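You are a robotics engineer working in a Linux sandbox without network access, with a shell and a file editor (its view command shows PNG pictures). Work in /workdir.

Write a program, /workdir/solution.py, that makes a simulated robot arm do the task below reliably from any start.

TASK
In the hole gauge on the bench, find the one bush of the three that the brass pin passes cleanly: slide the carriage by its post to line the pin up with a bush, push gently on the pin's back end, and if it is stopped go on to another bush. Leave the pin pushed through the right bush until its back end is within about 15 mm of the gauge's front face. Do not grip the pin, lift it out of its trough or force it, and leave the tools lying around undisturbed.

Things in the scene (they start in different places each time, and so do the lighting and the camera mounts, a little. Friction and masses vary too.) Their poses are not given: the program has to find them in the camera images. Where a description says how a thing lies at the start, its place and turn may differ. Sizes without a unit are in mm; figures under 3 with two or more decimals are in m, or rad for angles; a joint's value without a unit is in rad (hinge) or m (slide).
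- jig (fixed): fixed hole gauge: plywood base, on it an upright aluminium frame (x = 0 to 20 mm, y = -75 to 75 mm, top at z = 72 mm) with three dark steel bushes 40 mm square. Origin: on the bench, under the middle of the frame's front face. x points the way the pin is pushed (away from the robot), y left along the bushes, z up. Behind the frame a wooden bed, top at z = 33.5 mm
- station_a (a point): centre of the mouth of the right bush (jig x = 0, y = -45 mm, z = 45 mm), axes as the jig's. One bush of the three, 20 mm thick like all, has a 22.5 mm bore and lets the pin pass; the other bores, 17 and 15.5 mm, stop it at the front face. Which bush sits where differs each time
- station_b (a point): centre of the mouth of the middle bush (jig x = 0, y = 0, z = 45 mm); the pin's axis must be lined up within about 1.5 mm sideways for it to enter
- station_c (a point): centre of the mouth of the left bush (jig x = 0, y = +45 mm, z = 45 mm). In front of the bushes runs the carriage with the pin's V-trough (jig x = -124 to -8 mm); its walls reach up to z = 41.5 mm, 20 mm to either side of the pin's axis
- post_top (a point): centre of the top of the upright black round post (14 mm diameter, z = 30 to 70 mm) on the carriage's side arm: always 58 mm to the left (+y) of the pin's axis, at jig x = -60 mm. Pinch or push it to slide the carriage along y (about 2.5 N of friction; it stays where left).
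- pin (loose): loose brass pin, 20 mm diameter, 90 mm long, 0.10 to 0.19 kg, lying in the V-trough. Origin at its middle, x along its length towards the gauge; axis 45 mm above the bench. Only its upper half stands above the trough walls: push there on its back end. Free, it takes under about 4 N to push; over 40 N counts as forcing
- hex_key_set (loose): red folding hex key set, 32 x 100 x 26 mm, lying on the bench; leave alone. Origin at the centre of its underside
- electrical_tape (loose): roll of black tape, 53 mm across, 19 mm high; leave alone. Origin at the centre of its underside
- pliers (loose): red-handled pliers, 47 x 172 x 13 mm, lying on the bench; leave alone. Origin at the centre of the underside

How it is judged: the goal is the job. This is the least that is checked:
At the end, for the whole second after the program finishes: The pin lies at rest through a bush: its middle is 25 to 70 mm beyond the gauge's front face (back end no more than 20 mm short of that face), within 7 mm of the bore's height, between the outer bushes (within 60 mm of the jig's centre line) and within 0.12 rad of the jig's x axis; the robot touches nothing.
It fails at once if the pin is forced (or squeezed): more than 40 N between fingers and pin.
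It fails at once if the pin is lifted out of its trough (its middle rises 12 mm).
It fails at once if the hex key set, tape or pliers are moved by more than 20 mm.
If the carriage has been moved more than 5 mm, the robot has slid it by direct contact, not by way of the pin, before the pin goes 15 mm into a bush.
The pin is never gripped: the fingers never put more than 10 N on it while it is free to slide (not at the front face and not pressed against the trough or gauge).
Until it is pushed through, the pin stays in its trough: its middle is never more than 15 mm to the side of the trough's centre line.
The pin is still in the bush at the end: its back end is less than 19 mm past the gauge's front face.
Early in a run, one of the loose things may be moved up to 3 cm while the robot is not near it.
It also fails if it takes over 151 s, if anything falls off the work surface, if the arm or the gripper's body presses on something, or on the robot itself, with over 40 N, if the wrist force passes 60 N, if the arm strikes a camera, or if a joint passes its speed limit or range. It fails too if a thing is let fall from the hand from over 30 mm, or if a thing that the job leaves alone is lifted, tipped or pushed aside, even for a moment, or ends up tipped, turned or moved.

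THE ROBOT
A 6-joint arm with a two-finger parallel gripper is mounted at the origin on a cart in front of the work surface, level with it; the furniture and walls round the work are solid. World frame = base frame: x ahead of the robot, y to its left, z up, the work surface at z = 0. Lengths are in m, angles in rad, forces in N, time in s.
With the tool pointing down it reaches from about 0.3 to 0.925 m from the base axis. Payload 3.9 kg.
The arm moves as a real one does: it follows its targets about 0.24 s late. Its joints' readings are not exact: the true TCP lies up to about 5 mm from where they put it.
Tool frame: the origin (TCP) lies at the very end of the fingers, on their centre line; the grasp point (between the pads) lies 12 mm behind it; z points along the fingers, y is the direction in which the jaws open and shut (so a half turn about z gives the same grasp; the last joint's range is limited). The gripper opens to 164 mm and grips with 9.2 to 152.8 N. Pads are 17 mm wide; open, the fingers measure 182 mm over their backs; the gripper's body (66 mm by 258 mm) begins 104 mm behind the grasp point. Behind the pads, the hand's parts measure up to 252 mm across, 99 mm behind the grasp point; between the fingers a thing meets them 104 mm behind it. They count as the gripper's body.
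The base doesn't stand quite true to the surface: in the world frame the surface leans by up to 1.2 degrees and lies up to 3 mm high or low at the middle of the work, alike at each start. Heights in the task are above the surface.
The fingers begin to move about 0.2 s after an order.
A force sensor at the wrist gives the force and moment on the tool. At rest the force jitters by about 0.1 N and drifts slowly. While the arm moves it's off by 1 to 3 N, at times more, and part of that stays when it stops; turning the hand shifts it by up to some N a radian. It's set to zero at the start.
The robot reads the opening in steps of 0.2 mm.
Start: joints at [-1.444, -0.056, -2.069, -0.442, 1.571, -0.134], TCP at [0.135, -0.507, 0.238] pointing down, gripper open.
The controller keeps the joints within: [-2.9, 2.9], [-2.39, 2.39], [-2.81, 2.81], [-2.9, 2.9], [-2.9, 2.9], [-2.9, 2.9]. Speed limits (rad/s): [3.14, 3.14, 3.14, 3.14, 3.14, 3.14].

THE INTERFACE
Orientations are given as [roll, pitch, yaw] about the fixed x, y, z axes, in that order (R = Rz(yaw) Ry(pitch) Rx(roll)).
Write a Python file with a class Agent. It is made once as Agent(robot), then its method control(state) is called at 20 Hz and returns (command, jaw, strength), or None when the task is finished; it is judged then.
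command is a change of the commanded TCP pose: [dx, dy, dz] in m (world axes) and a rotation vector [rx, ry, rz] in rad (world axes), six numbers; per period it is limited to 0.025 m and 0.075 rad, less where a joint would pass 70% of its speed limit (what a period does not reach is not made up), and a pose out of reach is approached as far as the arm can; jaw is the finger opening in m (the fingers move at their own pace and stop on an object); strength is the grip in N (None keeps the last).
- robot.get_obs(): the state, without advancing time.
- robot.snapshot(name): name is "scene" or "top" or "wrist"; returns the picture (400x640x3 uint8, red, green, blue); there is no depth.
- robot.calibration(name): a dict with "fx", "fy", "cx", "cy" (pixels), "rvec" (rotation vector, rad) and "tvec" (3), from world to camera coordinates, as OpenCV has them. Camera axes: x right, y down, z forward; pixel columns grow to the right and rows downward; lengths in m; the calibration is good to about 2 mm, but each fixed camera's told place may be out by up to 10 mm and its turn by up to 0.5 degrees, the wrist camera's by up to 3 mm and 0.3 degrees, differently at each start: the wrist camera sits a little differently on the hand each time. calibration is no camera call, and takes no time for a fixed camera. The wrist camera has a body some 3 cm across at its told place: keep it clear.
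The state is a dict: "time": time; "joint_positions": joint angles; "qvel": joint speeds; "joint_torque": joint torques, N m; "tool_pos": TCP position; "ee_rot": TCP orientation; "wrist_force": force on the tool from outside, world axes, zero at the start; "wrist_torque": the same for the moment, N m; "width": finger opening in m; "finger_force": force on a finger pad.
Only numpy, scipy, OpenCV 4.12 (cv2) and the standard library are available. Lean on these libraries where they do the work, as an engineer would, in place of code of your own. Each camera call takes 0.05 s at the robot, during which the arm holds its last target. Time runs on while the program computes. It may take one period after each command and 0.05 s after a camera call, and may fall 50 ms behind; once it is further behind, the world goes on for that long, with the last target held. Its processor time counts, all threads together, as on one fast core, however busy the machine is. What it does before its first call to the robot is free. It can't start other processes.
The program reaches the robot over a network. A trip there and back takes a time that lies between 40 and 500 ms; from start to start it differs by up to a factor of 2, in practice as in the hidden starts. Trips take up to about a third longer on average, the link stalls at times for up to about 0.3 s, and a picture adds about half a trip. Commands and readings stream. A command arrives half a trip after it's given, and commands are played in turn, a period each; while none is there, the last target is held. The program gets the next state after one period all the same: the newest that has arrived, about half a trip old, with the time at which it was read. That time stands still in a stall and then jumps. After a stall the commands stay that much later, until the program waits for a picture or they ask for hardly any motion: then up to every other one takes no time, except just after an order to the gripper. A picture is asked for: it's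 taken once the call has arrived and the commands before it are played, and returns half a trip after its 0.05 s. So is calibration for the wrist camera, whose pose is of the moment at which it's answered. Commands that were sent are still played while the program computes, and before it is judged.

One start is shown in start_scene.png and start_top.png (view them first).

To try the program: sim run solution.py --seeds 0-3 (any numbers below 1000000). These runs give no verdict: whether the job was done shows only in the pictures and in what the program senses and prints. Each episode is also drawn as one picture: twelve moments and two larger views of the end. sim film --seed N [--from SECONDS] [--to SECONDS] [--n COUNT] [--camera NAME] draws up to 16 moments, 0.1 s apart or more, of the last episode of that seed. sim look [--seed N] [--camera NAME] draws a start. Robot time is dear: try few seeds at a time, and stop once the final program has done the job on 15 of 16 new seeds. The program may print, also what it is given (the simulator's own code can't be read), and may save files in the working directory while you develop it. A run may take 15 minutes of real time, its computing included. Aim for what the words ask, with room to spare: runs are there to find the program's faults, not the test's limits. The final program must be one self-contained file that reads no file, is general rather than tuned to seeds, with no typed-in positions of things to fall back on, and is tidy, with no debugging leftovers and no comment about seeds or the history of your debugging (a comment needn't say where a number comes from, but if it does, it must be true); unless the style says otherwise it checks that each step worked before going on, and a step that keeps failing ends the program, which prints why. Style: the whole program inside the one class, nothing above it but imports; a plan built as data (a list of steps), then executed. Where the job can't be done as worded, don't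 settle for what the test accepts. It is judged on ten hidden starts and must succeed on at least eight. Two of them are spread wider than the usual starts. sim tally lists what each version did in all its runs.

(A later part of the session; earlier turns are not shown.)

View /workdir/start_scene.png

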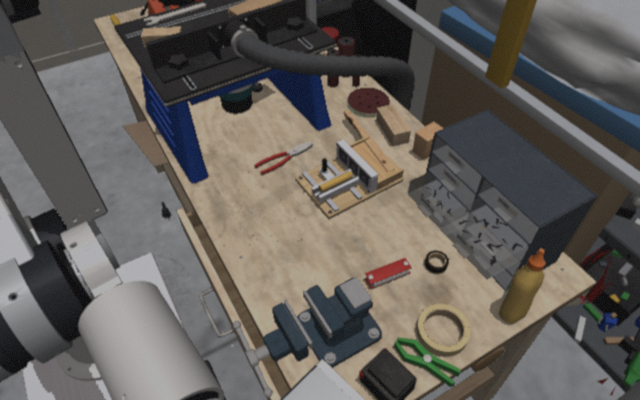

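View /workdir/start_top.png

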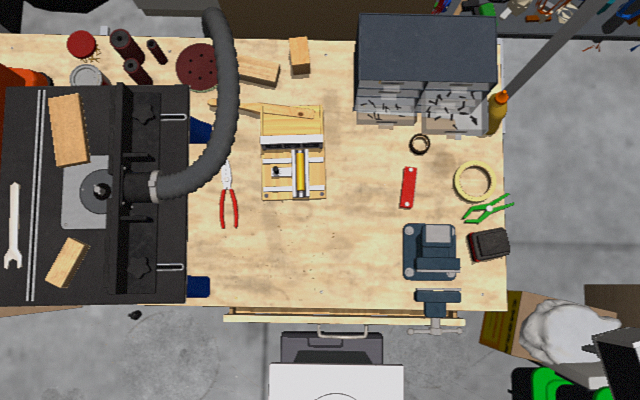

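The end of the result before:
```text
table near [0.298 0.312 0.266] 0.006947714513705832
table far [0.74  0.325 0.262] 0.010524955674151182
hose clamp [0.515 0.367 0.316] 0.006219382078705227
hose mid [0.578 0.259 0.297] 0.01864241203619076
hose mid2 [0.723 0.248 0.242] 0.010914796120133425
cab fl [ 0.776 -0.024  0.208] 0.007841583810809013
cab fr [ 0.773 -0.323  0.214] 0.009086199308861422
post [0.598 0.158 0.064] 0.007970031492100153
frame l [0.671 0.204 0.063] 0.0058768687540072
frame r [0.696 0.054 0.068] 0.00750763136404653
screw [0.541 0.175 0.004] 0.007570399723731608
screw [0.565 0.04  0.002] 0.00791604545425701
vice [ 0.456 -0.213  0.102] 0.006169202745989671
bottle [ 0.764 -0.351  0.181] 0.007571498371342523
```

```bash
cd /workdir; cat > p1.py <<'E'
import numpy as np, cv2, pickle
from scipy.spatial.transform import Rotation as Ro
class Agent:
    def __init__(s, robot):
        s.r=robot; s.g=s.run(); s.jaw=0.164; s.log=[]
    def control(s, st):
        s.st=st
        c=next(s.g,None)
        if c is None: return None
        return c,s.jaw,15.
    def move(s,p,R,v=0.25,w=0.8):
        p=np.array(p,float);d=p-s.p; rv=(R*s.R.inv()).as_rotvec()
        n=int(max(np.linalg.norm(d)/v,np.linalg.norm(rv)/w,0.3)*1.5*20)
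        t=np.linspace(0,1,n+1);t=np.diff(t*t*(3-2*t))
        for k in t: yield np.r_[d*k,rv*k]
        s.p=p;s.R=R
    def wait(s,t):
        for i in range(int(t*20)): yield np.zeros(6)
    def shot(s,tag,names=('wrist','scene')):
        yield from s.wait(1.2)
        o={'tag':tag}
        for n in names: o[n]=(s.r.calibration(n),s.r.snapshot(n))
        o['st']=st=s.r.get_obs(); s.log.append(o)
        R=Ro.from_euler('xyz',st['ee_rot']); c=o['wrist'][0];Rc=Ro.from_rotvec(c['rvec']).inv()
        print(tag,round(st['time'],1),'err',1e3*(st['tool_pos']-s.p),(R*s.R.inv()).as_rotvec(),'q',st['joint_positions'],'F',st['wrist_force'],'cam',1e3*R.inv().apply(-Rc.apply(c['tvec'])-st['tool_pos']),(R.inv()*Rc).as_rotvec(),st['width'])
        pickle.dump(s.log,open('d/p1.pkl','wb'))
    def run(s):
        np.set_printoptions(precision=4,suppress=True,linewidth=250)
        s.p=s.st['tool_pos'].copy(); s.R=Ro.from_euler('xyz',s.st['ee_rot'])
        J=Ro.from_euler('z',0.18);O=np.array([0.672,0.128,0])
        def ori(yaw,back,right): return J*Ro.from_euler('x',right,degrees=True)*Ro.from_euler('y',-back,degrees=True)*Ro.from_euler('xyz',[180,0,yaw],degrees=True)
        P=lambda *a:O+J.apply(a)
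        yield from s.move([0.42,-0.27,0.26],ori(-60,0,0))
        yield from s.move([0.5,0.0,0.22],ori(0,20,0))
        yield from s.shot('far',('wrist','scene','top'))
        yield from s.move(P(-0.12,-0.02,0.11),ori(0,50,0))
        yield from s.shot('front')
        yield from s.move(P(-0.09,-0.02,0.13),ori(-90,30,0))
        yield from s.shot('m90 back')
        yield from s.move(P(-0.06,-0.0,0.11),ori(-90,0,20))
        yield from s.shot('m90 right')
        s.jaw=0
        yield from s.wait(1.5)
        yield from s.shot('closed',('wrist','scene','top'))
        yield from s.move(P(-0.12,-0.05,0.16),ori(0,20,0))
        yield from s.move(P(-0.06,-0.0,0.11),ori(90,10,25))
        yield from s.shot('p90 closed',('wrist','scene','top'))
        s.jaw=.06
        yield from s.wait(1.)
        yield from s.shot('p90 60')
E
sim run p1.py --seeds 1; python3 -c "
import cv2,numpy as np,pickle
L=pickle.load(open('d/p1.pkl','rb'))
im=[np.hstack([o['wrist'][1],o['scene'][1]]) for o in L]
cv2.imwrite('m.png',np.vstack(im[:4])[...,::-1]);cv2.imwrite('m2.png',np.vstack(im[4:]+[np.hstack([L[4]['top'][1],L[5]['top'][1]])])[...,::-1])
"
```

View /workdir/m.png

View /workdir/m2.png

```text
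seed 1: ran (40.5 s, 0.19 s of it while the program computed)
  peaks (forces smoothed over 0.04 s; joint_speed as a share of its limit): {'wrist_N': 1.24, 'joint_speed': 0.68}
  printed:
    far 7.5 err [ 0.0388 -0.4222  0.4594] [ 0.0001 -0.0011 -0.    ] q [-0.2258 -0.1618 -2.5306 -1.1218  1.7065 -0.3836] F [0.0302 0.897  0.6085] cam [  74.5428   15.9025 -233.2462] [-0.1714 -0.1716  1.5639] 0.164016
    front 11.2 err [-11.1499 -23.6433  27.5389] [-0.0248  0.1322 -0.0009] q [-0.1273  0.9111 -2.7111 -2.7661  1.7746 -0.2304] F [-0.3115  0.8857  0.2228] cam [  74.5438   15.8972 -233.2415] [-0.1714 -0.1716  1.5638] 0.164016
    m90 back 17.0 err [-11.1423 -23.6482  27.5448] [0.1144 0.022  0.0672] q [-0.1593  0.3656 -2.5551 -1.8063  1.8661  1.2644] F [-0.2677 -0.1516 -0.2041] cam [  74.5308   15.9071 -233.2234] [-0.1714 -0.1716  1.5638] 0.164016
    m90 right 20.9 err [-11.1489 -23.6394  27.5322] [0.1321 0.0252 0.0004] q [-0.1849  0.3178 -1.9425 -0.5031  2.0196  1.163 ] F [-0.0188 -0.4008 -0.3675] cam [  74.5295   15.9092 -233.2334] [-0.1714 -0.1716  1.5639] 0.164016
    closed 25.8 err [-11.1355 -23.6357  27.5502] [0.1321 0.0251 0.0004] q [-0.1849  0.3178 -1.9425 -0.5031  2.0196  1.1629] F [ 0.233  -0.4135 -0.1698] cam [  74.5399   15.9124 -233.219 ] [-0.1714 -0.1716  1.5639] 0.000402
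    p90 closed 35.1 err [-11.1638 -23.6343  27.5193] [-0.1319 -0.015  -0.0216] q [-0.1301  0.2706 -2.1811 -0.9617  1.9069 -1.8172] F [-1.1928  0.8906  0.1435] cam [  74.5378   15.9062 -233.2454] [-0.1714 -0.1716  1.5639] 0.000402
    p90 60 38.8 err [-11.1603 -23.6385  27.5341] [-0.1319 -0.015  -0.0216] q [-0.1301  0.2706 -2.1811 -0.9617  1.9069 -1.8172] F [-0.9509  0.6079  0.2876] cam [  74.5388   15.9049 -233.2299] [-0.1714 -0.1716  1.5639] 0.060099
seed 1 drawn, picture: /workdir/pics/film_2_1.png
1 run
```

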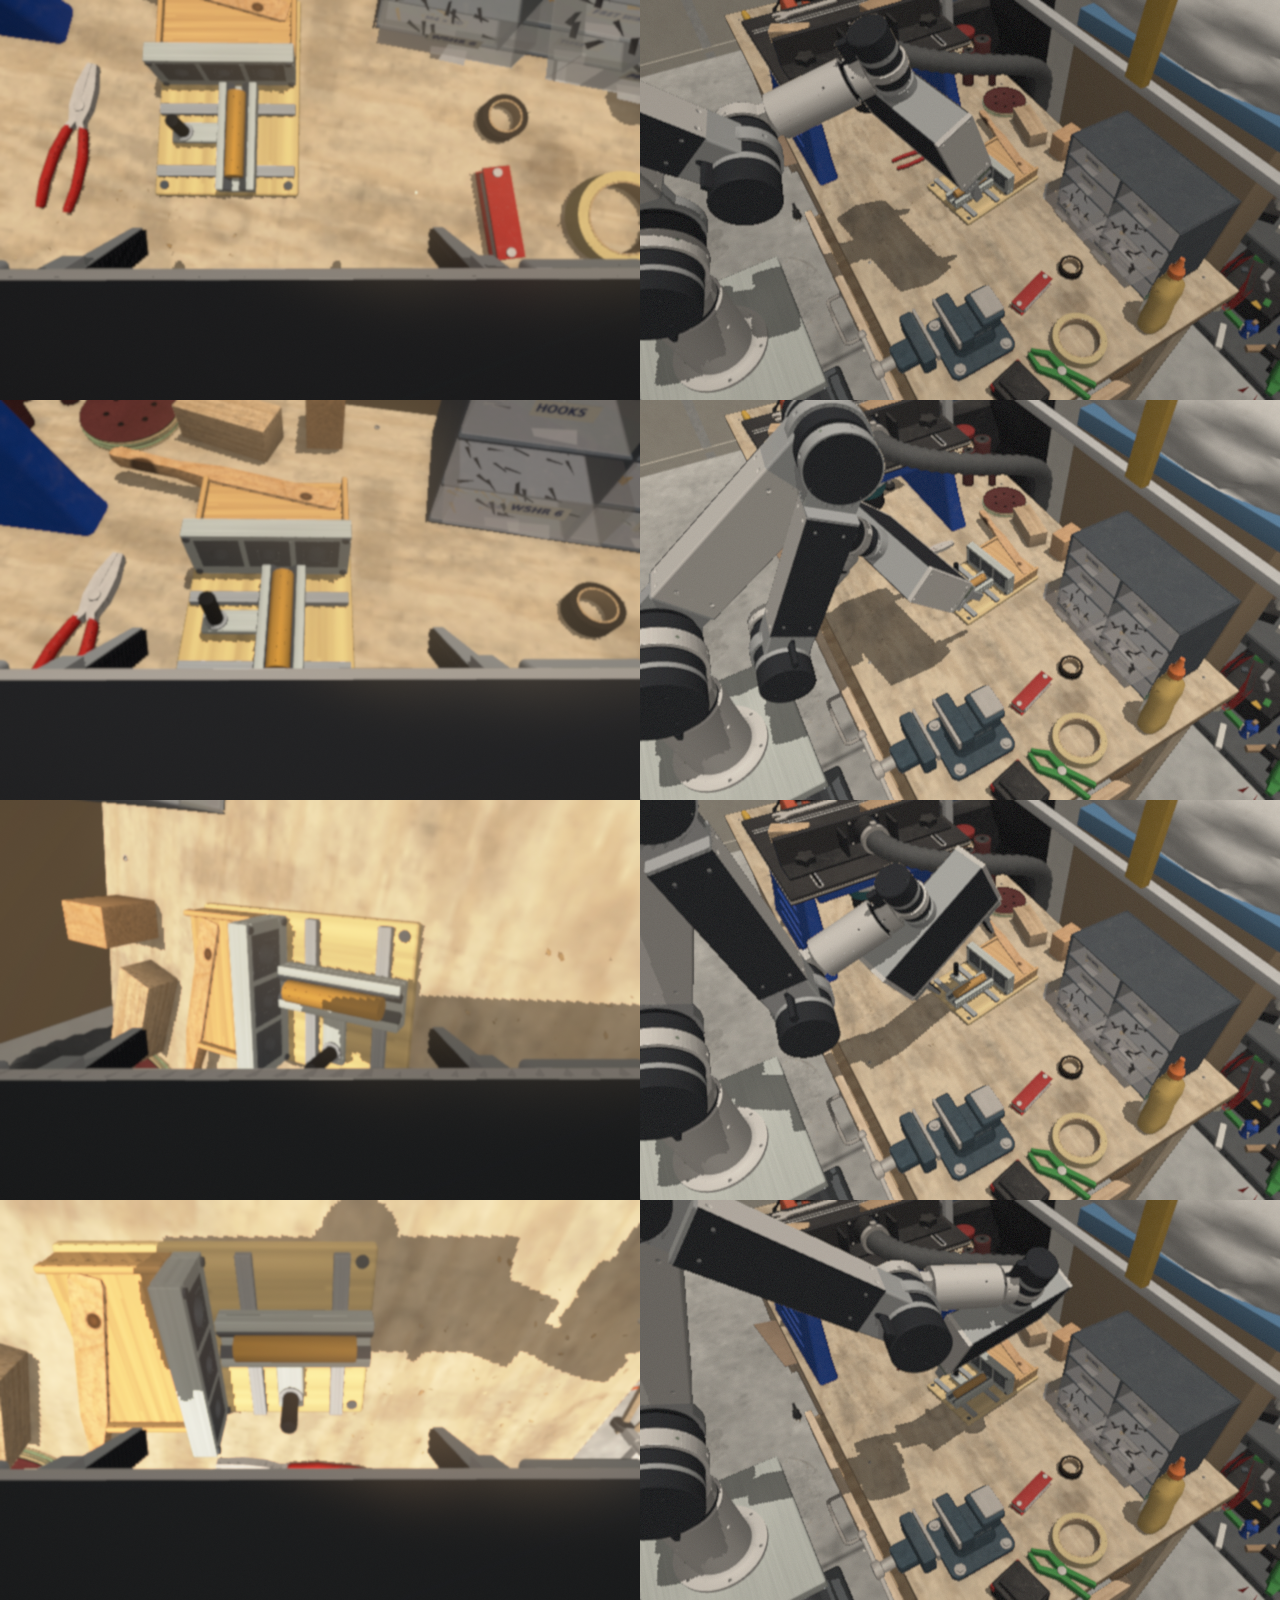

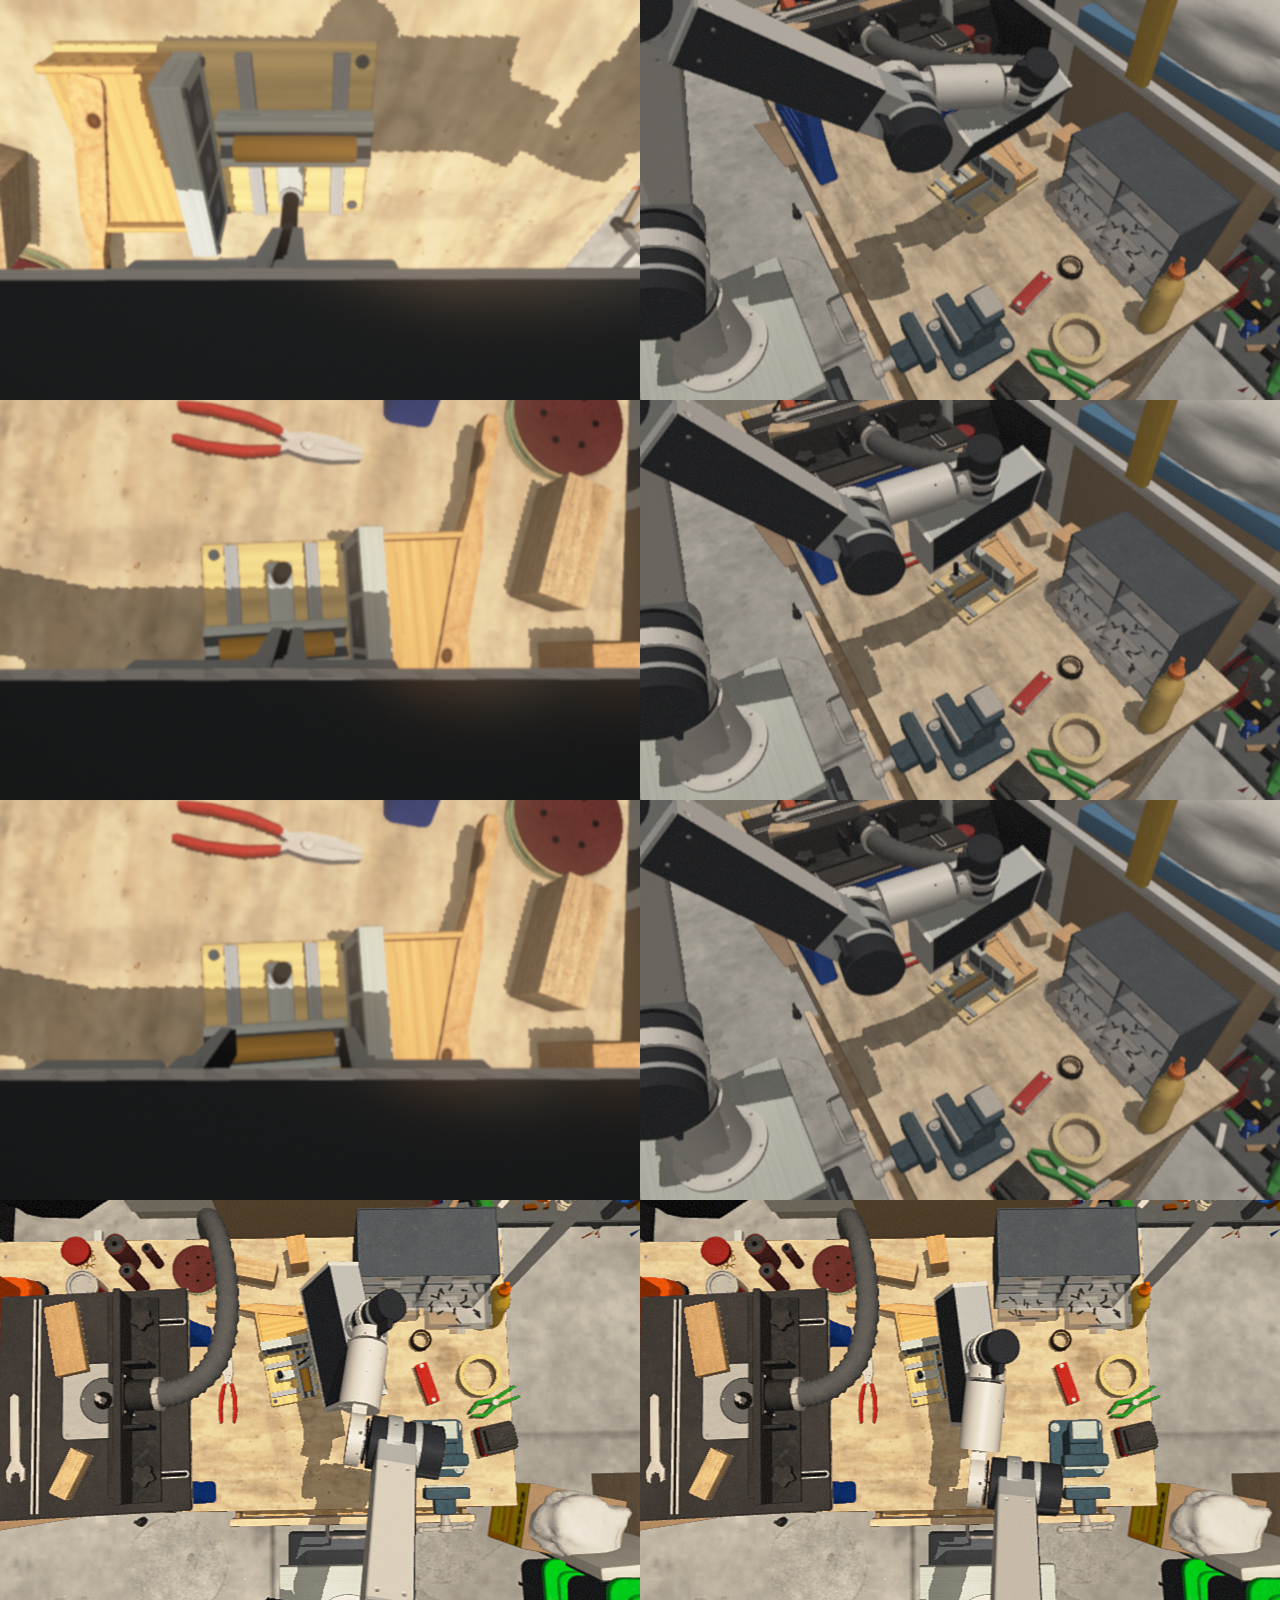

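```bash
cd /workdir; python3 -c "
import cv2,numpy as np,pickle
L=pickle.load(open('d/p1.pkl','rb'))
z=lambda i,x,y,w,h,k:cv2.resize(L[i]['wrist'][1][y:y+h,x:x+w,::-1],None,fx=k,fy=k,interpolation=cv2.INTER_CUBIC)
a=z(1,165,100,200,175,4);b=z(0,125,25,200,175,4);c=z(2,220,100,200,175,4);d=z(3,180,80,200,175,4)
cv2.imwrite('m.png',np.vstack([np.hstack([a,b]),np.hstack([c,d])]))
"
```

View /workdir/m.png

View /workdir/pics/film_2_1.png

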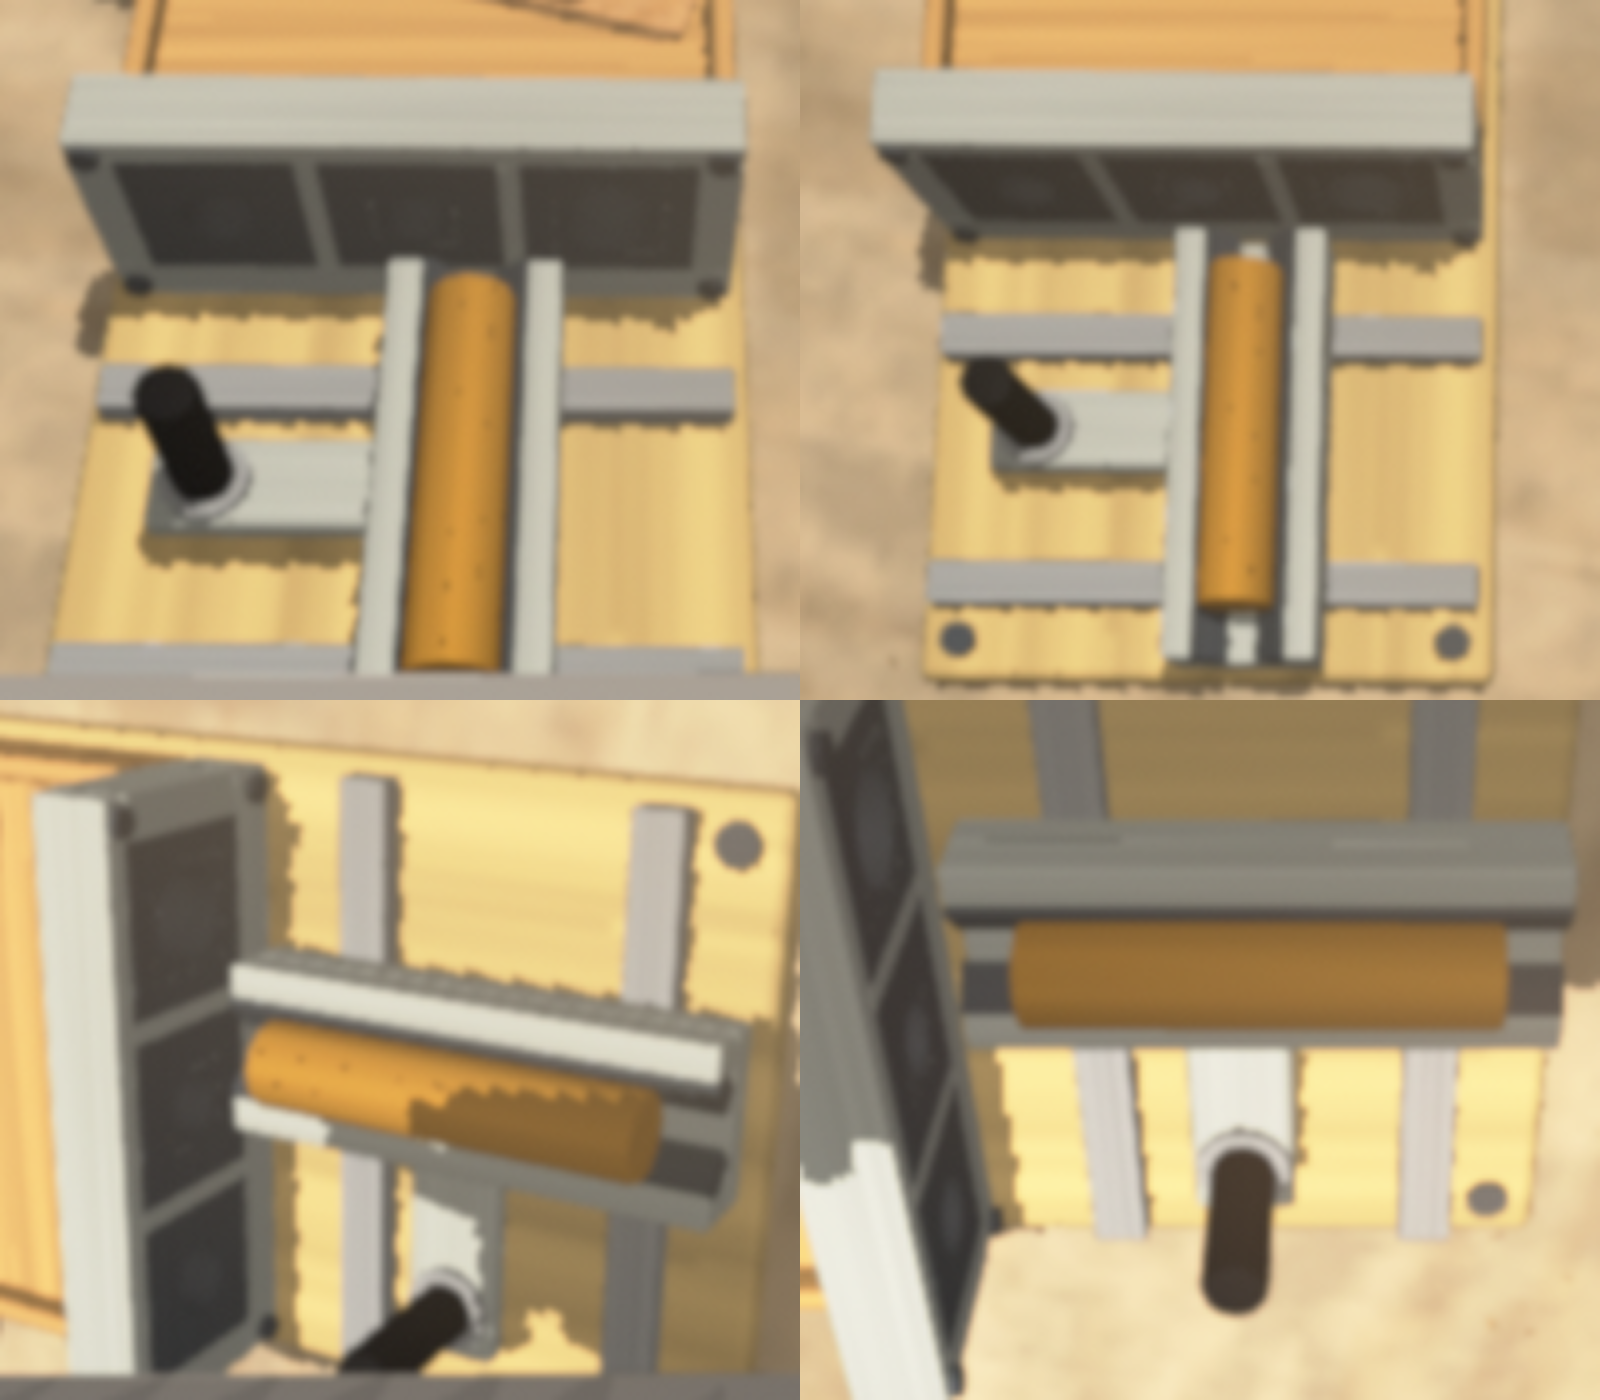

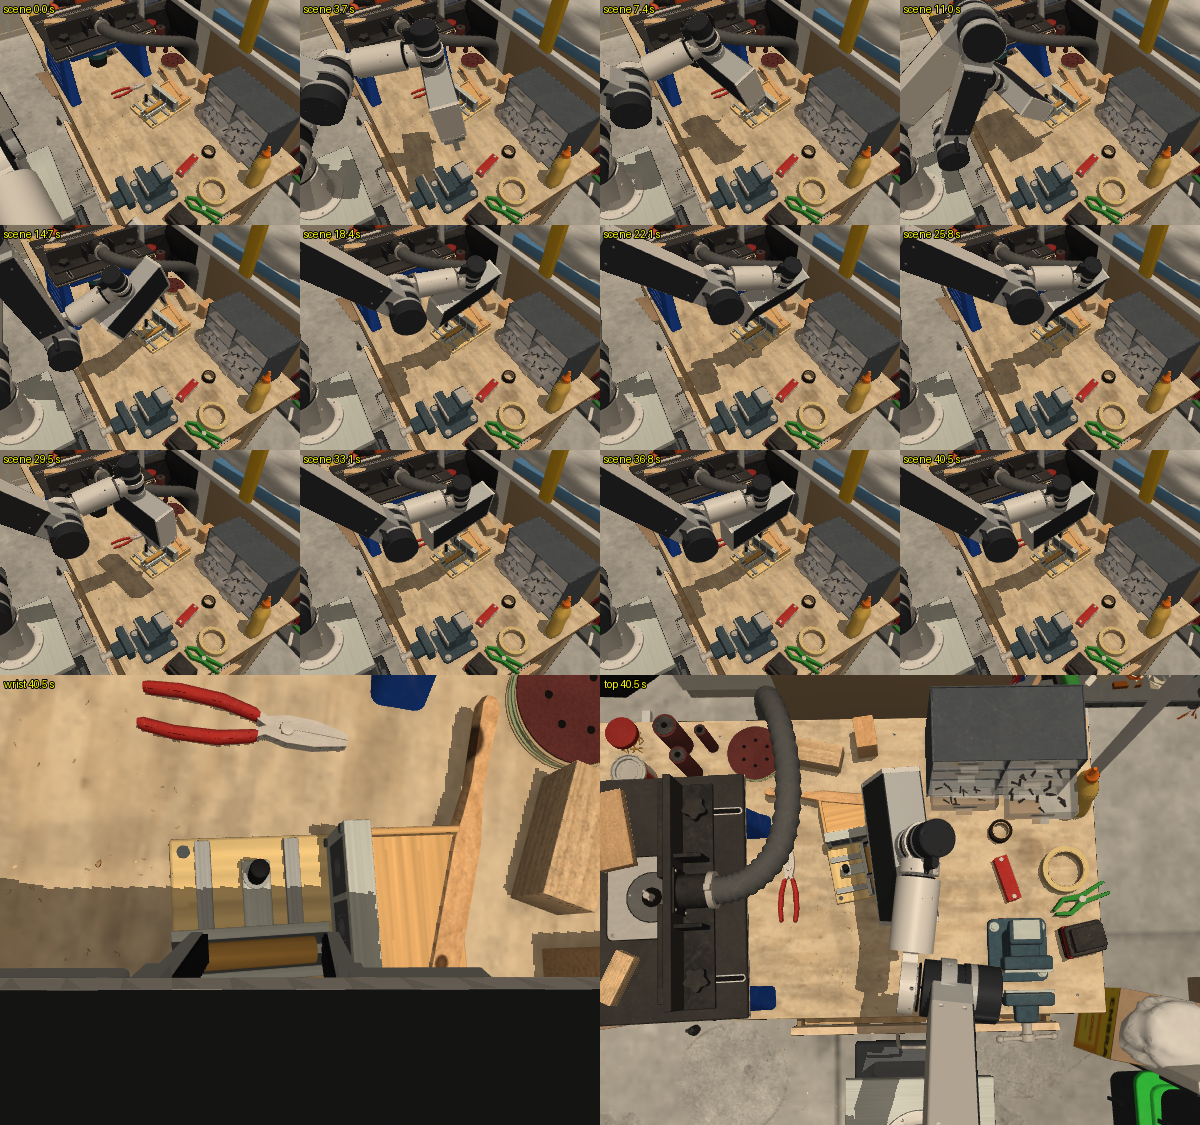

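```bash
cd /workdir; cat > geo.py <<'E'
import cv2,numpy as np,pickle
from scipy.optimize import least_squares
from scipy.spatial.transform import Rotation as Ro
np.set_printoptions(precision=1,suppress=True,linewidth=200)
L=pickle.load(open('d/p1.pkl','rb'))
org={1:(165,100,0,0),0:(125,25,800,0),2:(220,100,0,700),3:(180,80,800,700)}
def px(i,u,v):
    x,y,a,b=org[i];return np.array([x+(u-a+.5)/4-.5,y+(v-b+.5)/4-.5])
pts={'FL':{1:(61,146),0:(872,145)},'FR':{1:(746,152),0:(1474,148),2:(108,797)},'BL':{1:(74,76),0:(876,70)},'BR':{1:(745,85),0:(1472,74),2:(33,793)},
'scrL':{0:(957,638),3:(1486,1198)},'scrR':{0:(1451,642),2:(739,845)},
'post':{1:(168,394),0:(986,378),3:(1234,1284)},
'wallR_fo':{1:(563,260),0:(1327,228),2:(230,965)},'wallR_fi':{1:(528,260),0:(1297,228),2:(232,996)},'wallR_bo':{0:(1315,661),2:(722,1047)},'wallR_bi':{0:(1283,661),2:(720,1087)},
'rail1_fr':{1:(733,371),0:(1481,320),2:(342,776)},'rail1_br':{1:(734,412),0:(1481,358),2:(387,778)},'rail2_fr':{0:(1478,567),2:(634,805)},'rail2_br':{0:(1478,607),2:(686,809)},
'rail1_fl':{1:(101,365),0:(944,314)},'rail2_fl':{0:(930,562),3:(1400,1238)},'rail2_bl':{0:(928,601),3:(1448,1238)},
'baseR':{0:(1492,682),2:(797,792)},'baseL':{0:(922,678),3:(1527,1228)},
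'bscrR':{1:(711,290),0:(1466,238),2:(257,790)},'bscrL':{1:(138,285),0:(965,236),2:(268,1326)},'tscrR':{1:(723,166),2:(121,822)},
'bushR_t':{1:(700,168),2:(132,842)},'bushR_b':{1:(694,268),2:(236,815)}}
def proj(c,X):
    Y=Ro.from_rotvec(c['rvec']).apply(X)+c['tvec'];return np.array([c['fx']*Y[0]/Y[2]+c['cx'],c['fy']*Y[1]/Y[2]+c['cy']])
names=list(pts);known={'FL':(0,75,72),'FR':(0,-75,72),'BL':(20,75,72),'BR':(20,-75,72)}
def res(p):
    r=[];X=p[24:].reshape(-1,3)
    for k,n in enumerate(names):
        for i,uv in pts[n].items():
            q=p[6*i:6*i+6];r+=list(proj(L[i]['wrist'][0],Ro.from_rotvec(q[3:]).apply(X[k]/1e3)+q[:3])-px(i,*uv))
        if n in known:r+=list((X[k]-known[n])*10)
        if n.startswith('wall'): r.append((X[k][2]-41.5)*3)
        if n=='post': r+=[(X[k][2]-70)*3,(X[k][0]+60)*3]
    Q=p[:24].reshape(4,6);r+=list(((Q-Q.mean(0))*100).ravel())
    return r
s=least_squares(res,np.r_[np.tile([.672,.128,0,0,0,.18],4),np.tile([-50,0,30.],len(names))],x_scale='jac')
print(s.x[:24].reshape(4,6)*1e3,np.std(s.fun))
for n,x in zip(names,s.x[24:].reshape(-1,3)):print(n,x)
# fingers
o=L[0];c=o['wrist'][0];R=Ro.from_euler('xyz',o['st']['ee_rot'])
im=[]
for i in (0,4,6):
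    o=L[i];c=o['wrist'][0];R=Ro.from_euler('xyz',o['st']['ee_rot']);w=o['st']['width']/2
    a=cv2.resize(o['wrist'][1][200:290,60:520,::-1],None,fx=4,fy=4,interpolation=cv2.INTER_CUBIC)
    for x in(-.0085,.0085):
      for y in(-w,w,-w-.009,w+.009):
        for z in (0,-.012,-.024):
            u=proj(c,R.apply([x,y,z])+o['st']['tool_pos']);cv2.circle(a,(int((u[0]-60+.5)*4),int((u[1]-200+.5)*4)),2,(0,0,255) if z==0 else (0,255,0),-1)
    im.append(a)
cv2.imwrite('m.png',np.vstack(im))
# kinematics
def fk(q,g):
    d1,a2,a3,d4,d5,d6=g
    R=Ro.from_euler('z',q[0]);p=np.array([0,0,d1])
    R=R*Ro.from_euler('y',q[1]);p=p+R.apply([0,0,a2])
    R=R*Ro.from_euler('y',-q[2]);p=p+R.apply([0,0,a3])
    R=R*Ro.from_euler('y',q[3]);p=p+R.apply([0,d4,d5])
    return p,R
S=[o['st'] for o in L]+[pickle.load(open('d/p0.pkl','rb'))['st']]
f=lambda g:np.concatenate([fk(s['joint_positions'],g)[0]+g[5]*Ro.from_euler('xyz',s['ee_rot']).apply([0,0,1])-s['tool_pos'] for s in S])
s=least_squares(f,[.15,.4,.4,.07,.1,.3]);print(s.x*1e3,np.abs(s.fun).max())
E
python3 geo.py; for s in $(seq 7 40); do sim look --seed $s --camera top; done | tail -1
```

View /workdir/m.png

```text
[[   662.4    117.4     -2.   -2486.7     84.6 -18495.2]
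 [   664.1    117.1     -1.1  -2486.4     84.7 -18492.2]
 [   668.6    119.7      1.2  -2486.4     84.7 -18492.6]
 [   667.1    121.8     -2.7  -2486.8     84.7 -18495.3]] 0.20052317067160508
FL [ 0. 75. 72.]
FR [  0. -75.  72.]
BL [20. 75. 72.]
BR [ 20. -75.  72.]
scrL [-115.4   68.8   14.6]
scrR [-115.8  -66.6    9.3]
post [-60.   44.9  70. ]
wallR_fo [ -8.2 -34.2  41.5]
wallR_fi [ -8.3 -26.4  41.5]
wallR_bo [-125.8  -32.7   41.5]
wallR_bi [-125.9  -24.5   41.5]
rail1_fr [-25.7 -75.4  20.5]
rail1_br [-35.9 -75.3  18. ]
rail2_fr [-96.5 -74.7  20.5]
rail2_br [-107.6  -74.7   19.7]
rail1_fl [-24.2  75.2  19.2]
rail2_fl [-95.2  74.6  21.8]
rail2_bl [-106.3   74.4   22.3]
baseR [-126.8  -78.2    8.1]
baseL [-126.    78.2   14.3]
bscrR [ -2.2 -70.8  20.4]
bscrL [-1.1 69.8 18.9]
tscrR [ -1.2 -69.9  69.2]
bushR_t [  0.1 -65.   65.4]
bushR_b [ -2.3 -66.   29.6]
[273.5 423.  355.6  70.2 222.7 305.3] 7.404354906981325e-11
picture: /workdir/pics/look_41.png
```

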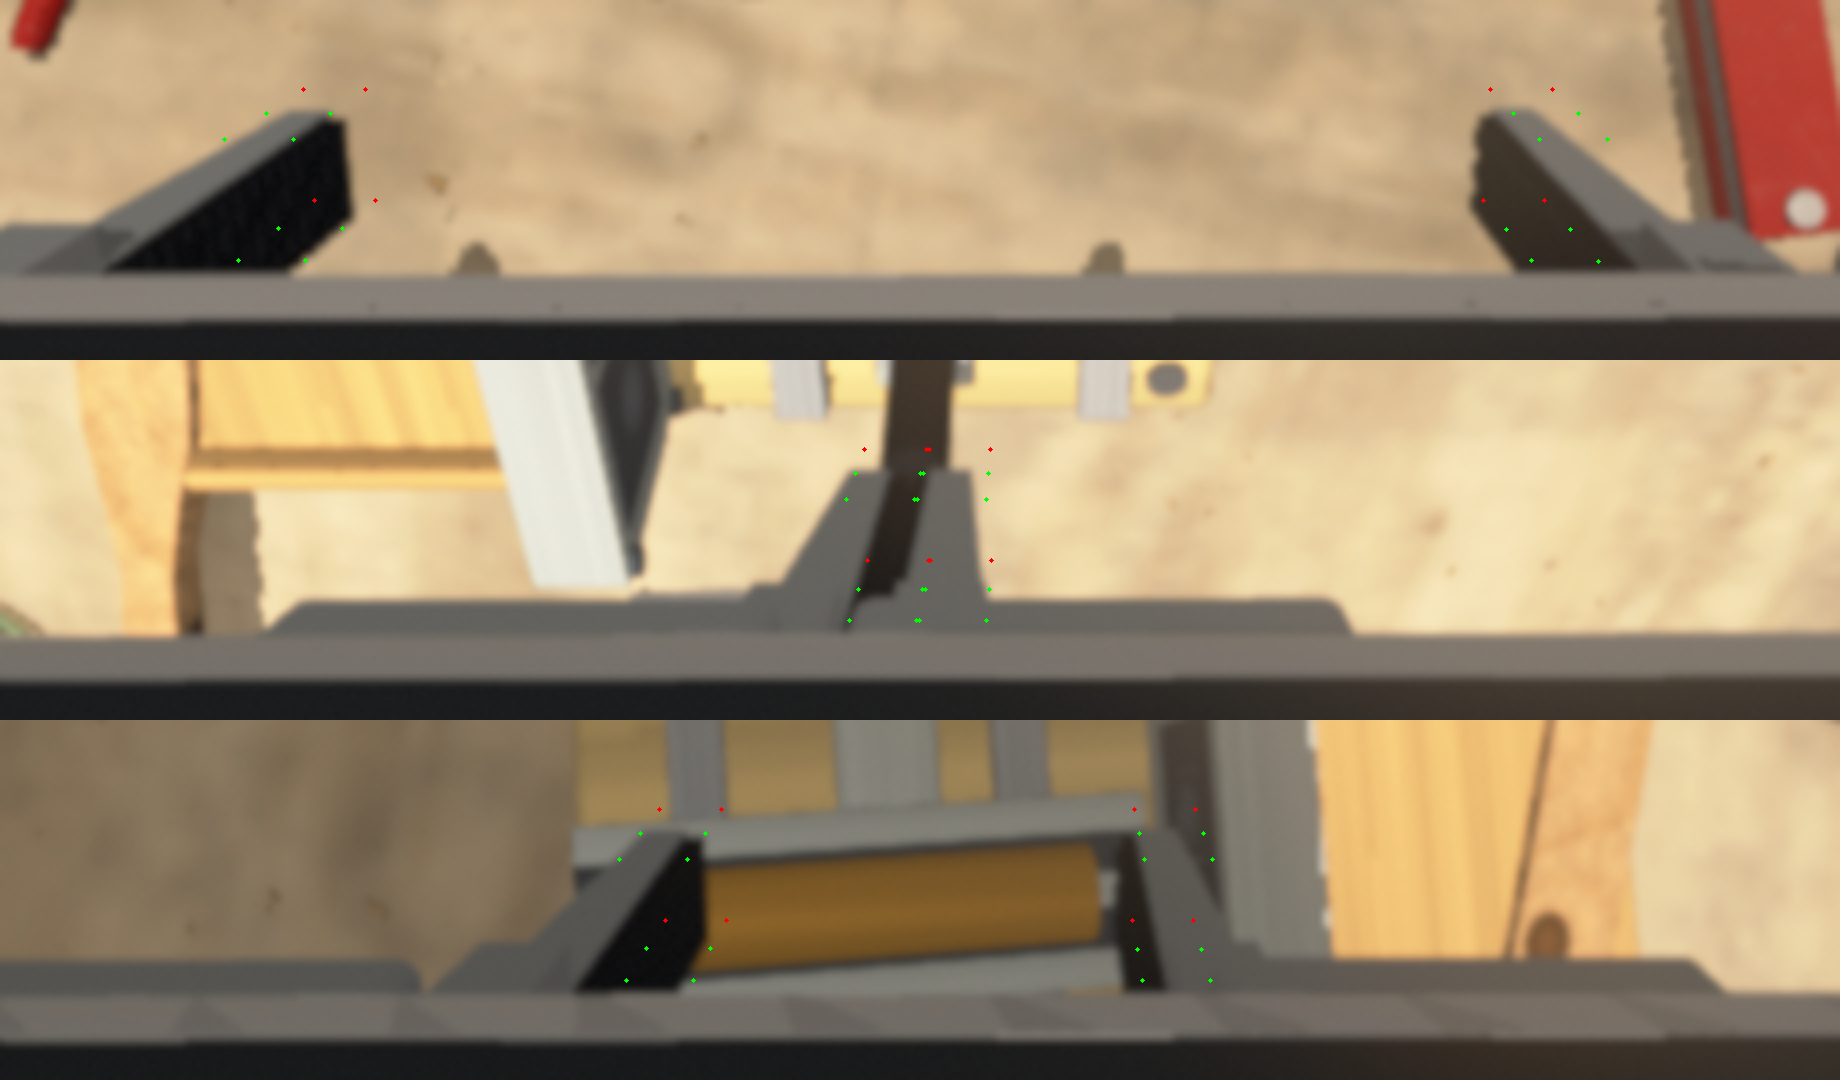

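```bash
cd /workdir; cat > spread.py <<'E'
import cv2,numpy as np,pickle,time
o=pickle.load(open('d/p0.pkl','rb'));c,ref=o['top']
R=cv2.Rodrigues(c['rvec'])[0];K=np.array([[c['fx'],0,c['cx']],[0,c['fy'],c['cy']],[0,0,1]])
sift=cv2.SIFT_create(contrastThreshold=0.01);m=np.zeros((400,640),np.uint8);m[40:320,190:520]=255
k0,d0=sift.detectAndCompute(ref,m)
ims=[]
for i in list(range(1,7))+list(range(8,42)):
    im=cv2.imread(f'pics/look_{i}.png')[...,::-1].copy()
    k,d=sift.detectAndCompute(im,None)
    g=[a for a,b in cv2.BFMatcher().knnMatch(d0,d,k=2) if a.distance<.75*b.distance]
    H,_=cv2.findHomography(np.float32([k[a.trainIdx].pt for a in g]),np.float32([k0[a.queryIdx].pt for a in g]),cv2.RANSAC,1.5)
    ims.append(cv2.warpPerspective(im,H,(640,400)))
pickle.dump((c,ims),open('d/tops.pkl','wb'))
cv2.imwrite('m.png',np.vstack([np.hstack([im[80:280,210:410] for im in ims[i:i+8]]) for i in range(0,40,8)])[...,::-1])
E
python3 spread.py
```

View /workdir/m.png

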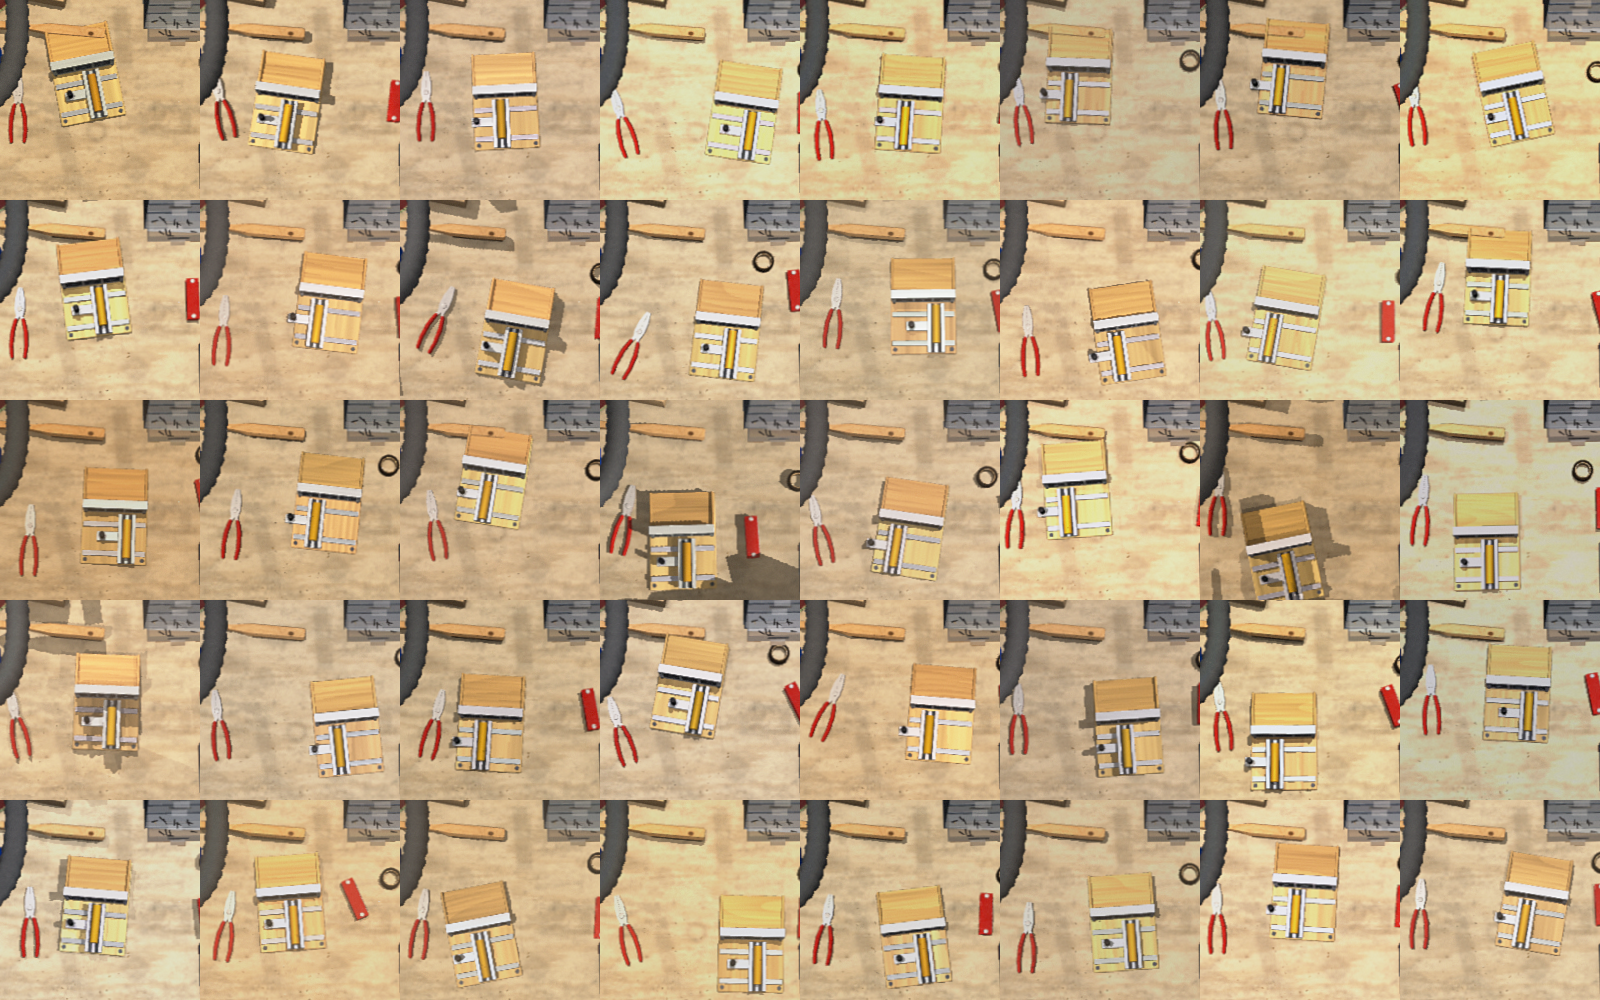

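```bash
cd /workdir; cat > vis.txt <<'E'
    # ------------------------------------------------------------------ vision

    @staticmethod
    def pose(rotation, position):
        """4 x 4 transform from a Rotation and a position."""
        transform = np.eye(4)
        transform[:3, :3], transform[:3, 3] = rotation.as_matrix(), position
        return transform

    @staticmethod
    def apply(transform, points):
        return np.asarray(points, float) @ transform[:3, :3].T + transform[:3, 3]

    def make_view(self, image, calibration, world_to_camera=None):
        """A picture with its camera, and its 'warmth': low on metal, high on wood and
        brass, and much the same in light and shadow."""
        if world_to_camera is None:
            world_to_camera = self.pose(Rotation.from_rotvec(calibration["rvec"]),
                                        calibration["tvec"])
        rgb = image.astype(np.float32)
        return {"rgb": rgb, "camera": world_to_camera,
                "warmth": (rgb[..., 0] - rgb[..., 2]) / (rgb.sum(axis=2) + 20),
                "K": np.array([[calibration["fx"], 0, calibration["cx"]],
                               [0, calibration["fy"], calibration["cy"]], [0, 0, 1]])}

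    def project(self, view, frame, points):
        """Pixels of points given in a frame."""
        pixels = self.apply(view["camera"] @ frame, points) @ view["K"].T
        return pixels[..., :2] / pixels[..., 2:]

    @staticmethod
    def sample(image, pixels):
        return cv2.remap(image, pixels.astype(np.float32), None, cv2.INTER_LINEAR,
                         borderMode=cv2.BORDER_REPLICATE)

    def match_jig(self, view, centre, reach, yaws, cell):
        """Coarse jig frame: the place and turn at which the frame's top and both rails
        show as grey bars between wood. Returns (contrast, frame)."""
        half = int((reach + 0.14) / cell)
        size, inner = 2 * half + 1, int(reach / cell)
        best = (-np.inf, None)
        for yaw in yaws:
            frame = self.pose(Rotation.from_euler("z", yaw), centre)
            to_pixels = view["K"] @ (view["camera"] @ frame)[:3]

            def patch(z, x_range, y_range):
                """Mean warmth of a level rectangle, for every shift of the jig."""
                (x0, x1), (y0, y1) = x_range, y_range
                grid = np.array([[cell, 0, (x0 + x1) / 2 - half * cell],
                                 [0, cell, (y0 + y1) / 2 - half * cell], [0, 0, z], [0, 0, 1]])
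                plane = cv2.warpPerspective(view["warmth"], to_pixels @ grid, (size, size),
                                            flags=cv2.INTER_LINEAR | cv2.WARP_INVERSE_MAP)
                box = [2 * int(extent / cell / 2) + 1 for extent in (x1 - x0, y1 - y0)]
                window = slice(half - inner, half + inner + 1)
                return cv2.blur(plane, box)[window, window]

            top, span = self.FRAME_TOP, (-self.FRAME_HALF, self.FRAME_HALF)
            bar = patch(top, (0.001, 0.019), span)
            contrasts = [patch(top, (0.022, 0.040), span) - bar]
            contrasts += [patch(top, (0.001, 0.019), ends) - bar
                          for ends in ((0.078, 0.094), (-0.094, -0.078))]
            for x0, x1 in self.RAILS:
                sides = [patch(self.RAIL_TOP, (x, x + 0.008), span) for x in (x0 - 0.011, x1 + 0.001)]
                contrasts.append((sides[0] + sides[1]) / 2 - patch(self.RAIL_TOP, (x0, x1), span))
            score = np.mean(np.sqrt(np.clip(contrasts, 0, 0.25)), axis=0) ** 2
            _, peak, _, (column, row) = cv2.minMaxLoc(score)
            if peak > best[0]:
                frame[:3, 3] = self.apply(frame, [(column - inner) * cell, (row - inner) * cell, 0])
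                best = (peak, frame)
        return best
E
cat > t1.py <<'E'
import numpy as np,cv2,pickle,time
from scipy.spatial.transform import Rotation
exec("class A:\n    FRAME_TOP=.072;FRAME_HALF=.075;RAILS=((-.036,-.024),(-.107,-.095));RAIL_TOP=.02\n"+open('vis.txt').read())
a=A();c,ims=pickle.load(open('d/tops.pkl','rb'));out=[]
for k,im in enumerate(ims):
    v=a.make_view(im,c);t=time.process_time()
    s,F=a.match_jig(v,[.62,0,0],.3,np.radians(np.arange(-36,37,3)),.003)
    print(k+1 if k<6 else k+1,round(s,3),F[:2,3].round(3),round(np.degrees(np.arctan2(F[1,0],F[0,0]))),round(time.process_time()-t,2))
    im=im.copy();cv2.polylines(im,[a.project(v,F,[[0,.075,.072],[0,-.075,.072],[.02,-.075,.072],[.02,.075,.072]]).round().astype(np.int32)],True,(255,0,255));out.append(im[80:280,210:410])
cv2.imwrite('m.png',np.vstack([np.hstack(out[i:i+8]) for i in range(0,40,8)])[...,::-1])
E
python3 t1.py
```

View /workdir/m.png

```text
1 0.126 [0.658 0.127] 9 0.64
2 0.12 [0.587 0.121] -9 0.58
3 0.124 [0.589 0.079] 3 0.49
4 0.109 [ 0.562 -0.018] -9 0.36
5 0.121 [0.585 0.067] -6 0.37
6 0.112 [0.654 0.142] -3 0.37
7 0.131 [0.67  0.103] -6 0.35
8 0.135 [0.608 0.059] 12 0.34
9 0.126 [0.621 0.109] 6 0.36
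10 0.125 [0.586 0.017] -9 0.36
11 0.122 [0.518 0.052] -12 0.39
12 0.129 [0.518 0.028] -9 0.37
13 0.129 [0.578 0.036] 0 0.41
14 0.134 [0.514 0.028] 6 0.39
15 0.107 [0.552 0.126] -9 0.41
16 0.114 [0.649 0.098] -3 0.37
17 0.138 [0.554 0.055] -3 0.37
18 0.129 [0.586 0.022] -6 0.37
19 0.123 [0.649 0.105] -9 0.39
20 0.123 [0.497 0.135] 0 0.38
21 0.112 [0.524 0.067] -9 0.37
22 0.113 [0.621 0.15 ] 3 0.36
23 0.136 [0.462 0.138] 12 0.54
24 0.106 [0.494 0.126] 0 0.51
25 0.113 [0.588 0.074] -3 0.38
26 0.124 [ 0.528 -0.02 ] 3 0.36
27 0.133 [0.539 0.115] -3 0.35
28 0.121 [0.629 0.115] -12 0.37
29 0.127 [ 0.559 -0.009] -6 0.37
30 0.13 [0.529 0.025] 3 0.36
31 0.139 [0.494 0.132] 0 0.37
32 0.104 [ 0.41  -0.213] 0 0.46
33 0.112 [0.58  0.104] -6 0.61
34 0.125 [0.587 0.118] 3 0.4
35 0.129 [0.513 0.141] 9 0.39
36 0.137 [ 0.486 -0.029] -3 0.4
37 0.127 [0.505 0.06 ] 6 0.39
38 0.115 [0.537 0.038] 3 0.37
39 0.125 [0.613 0.079] -6 0.46
40 0.119 [0.584 0.006] -9 0.62
```

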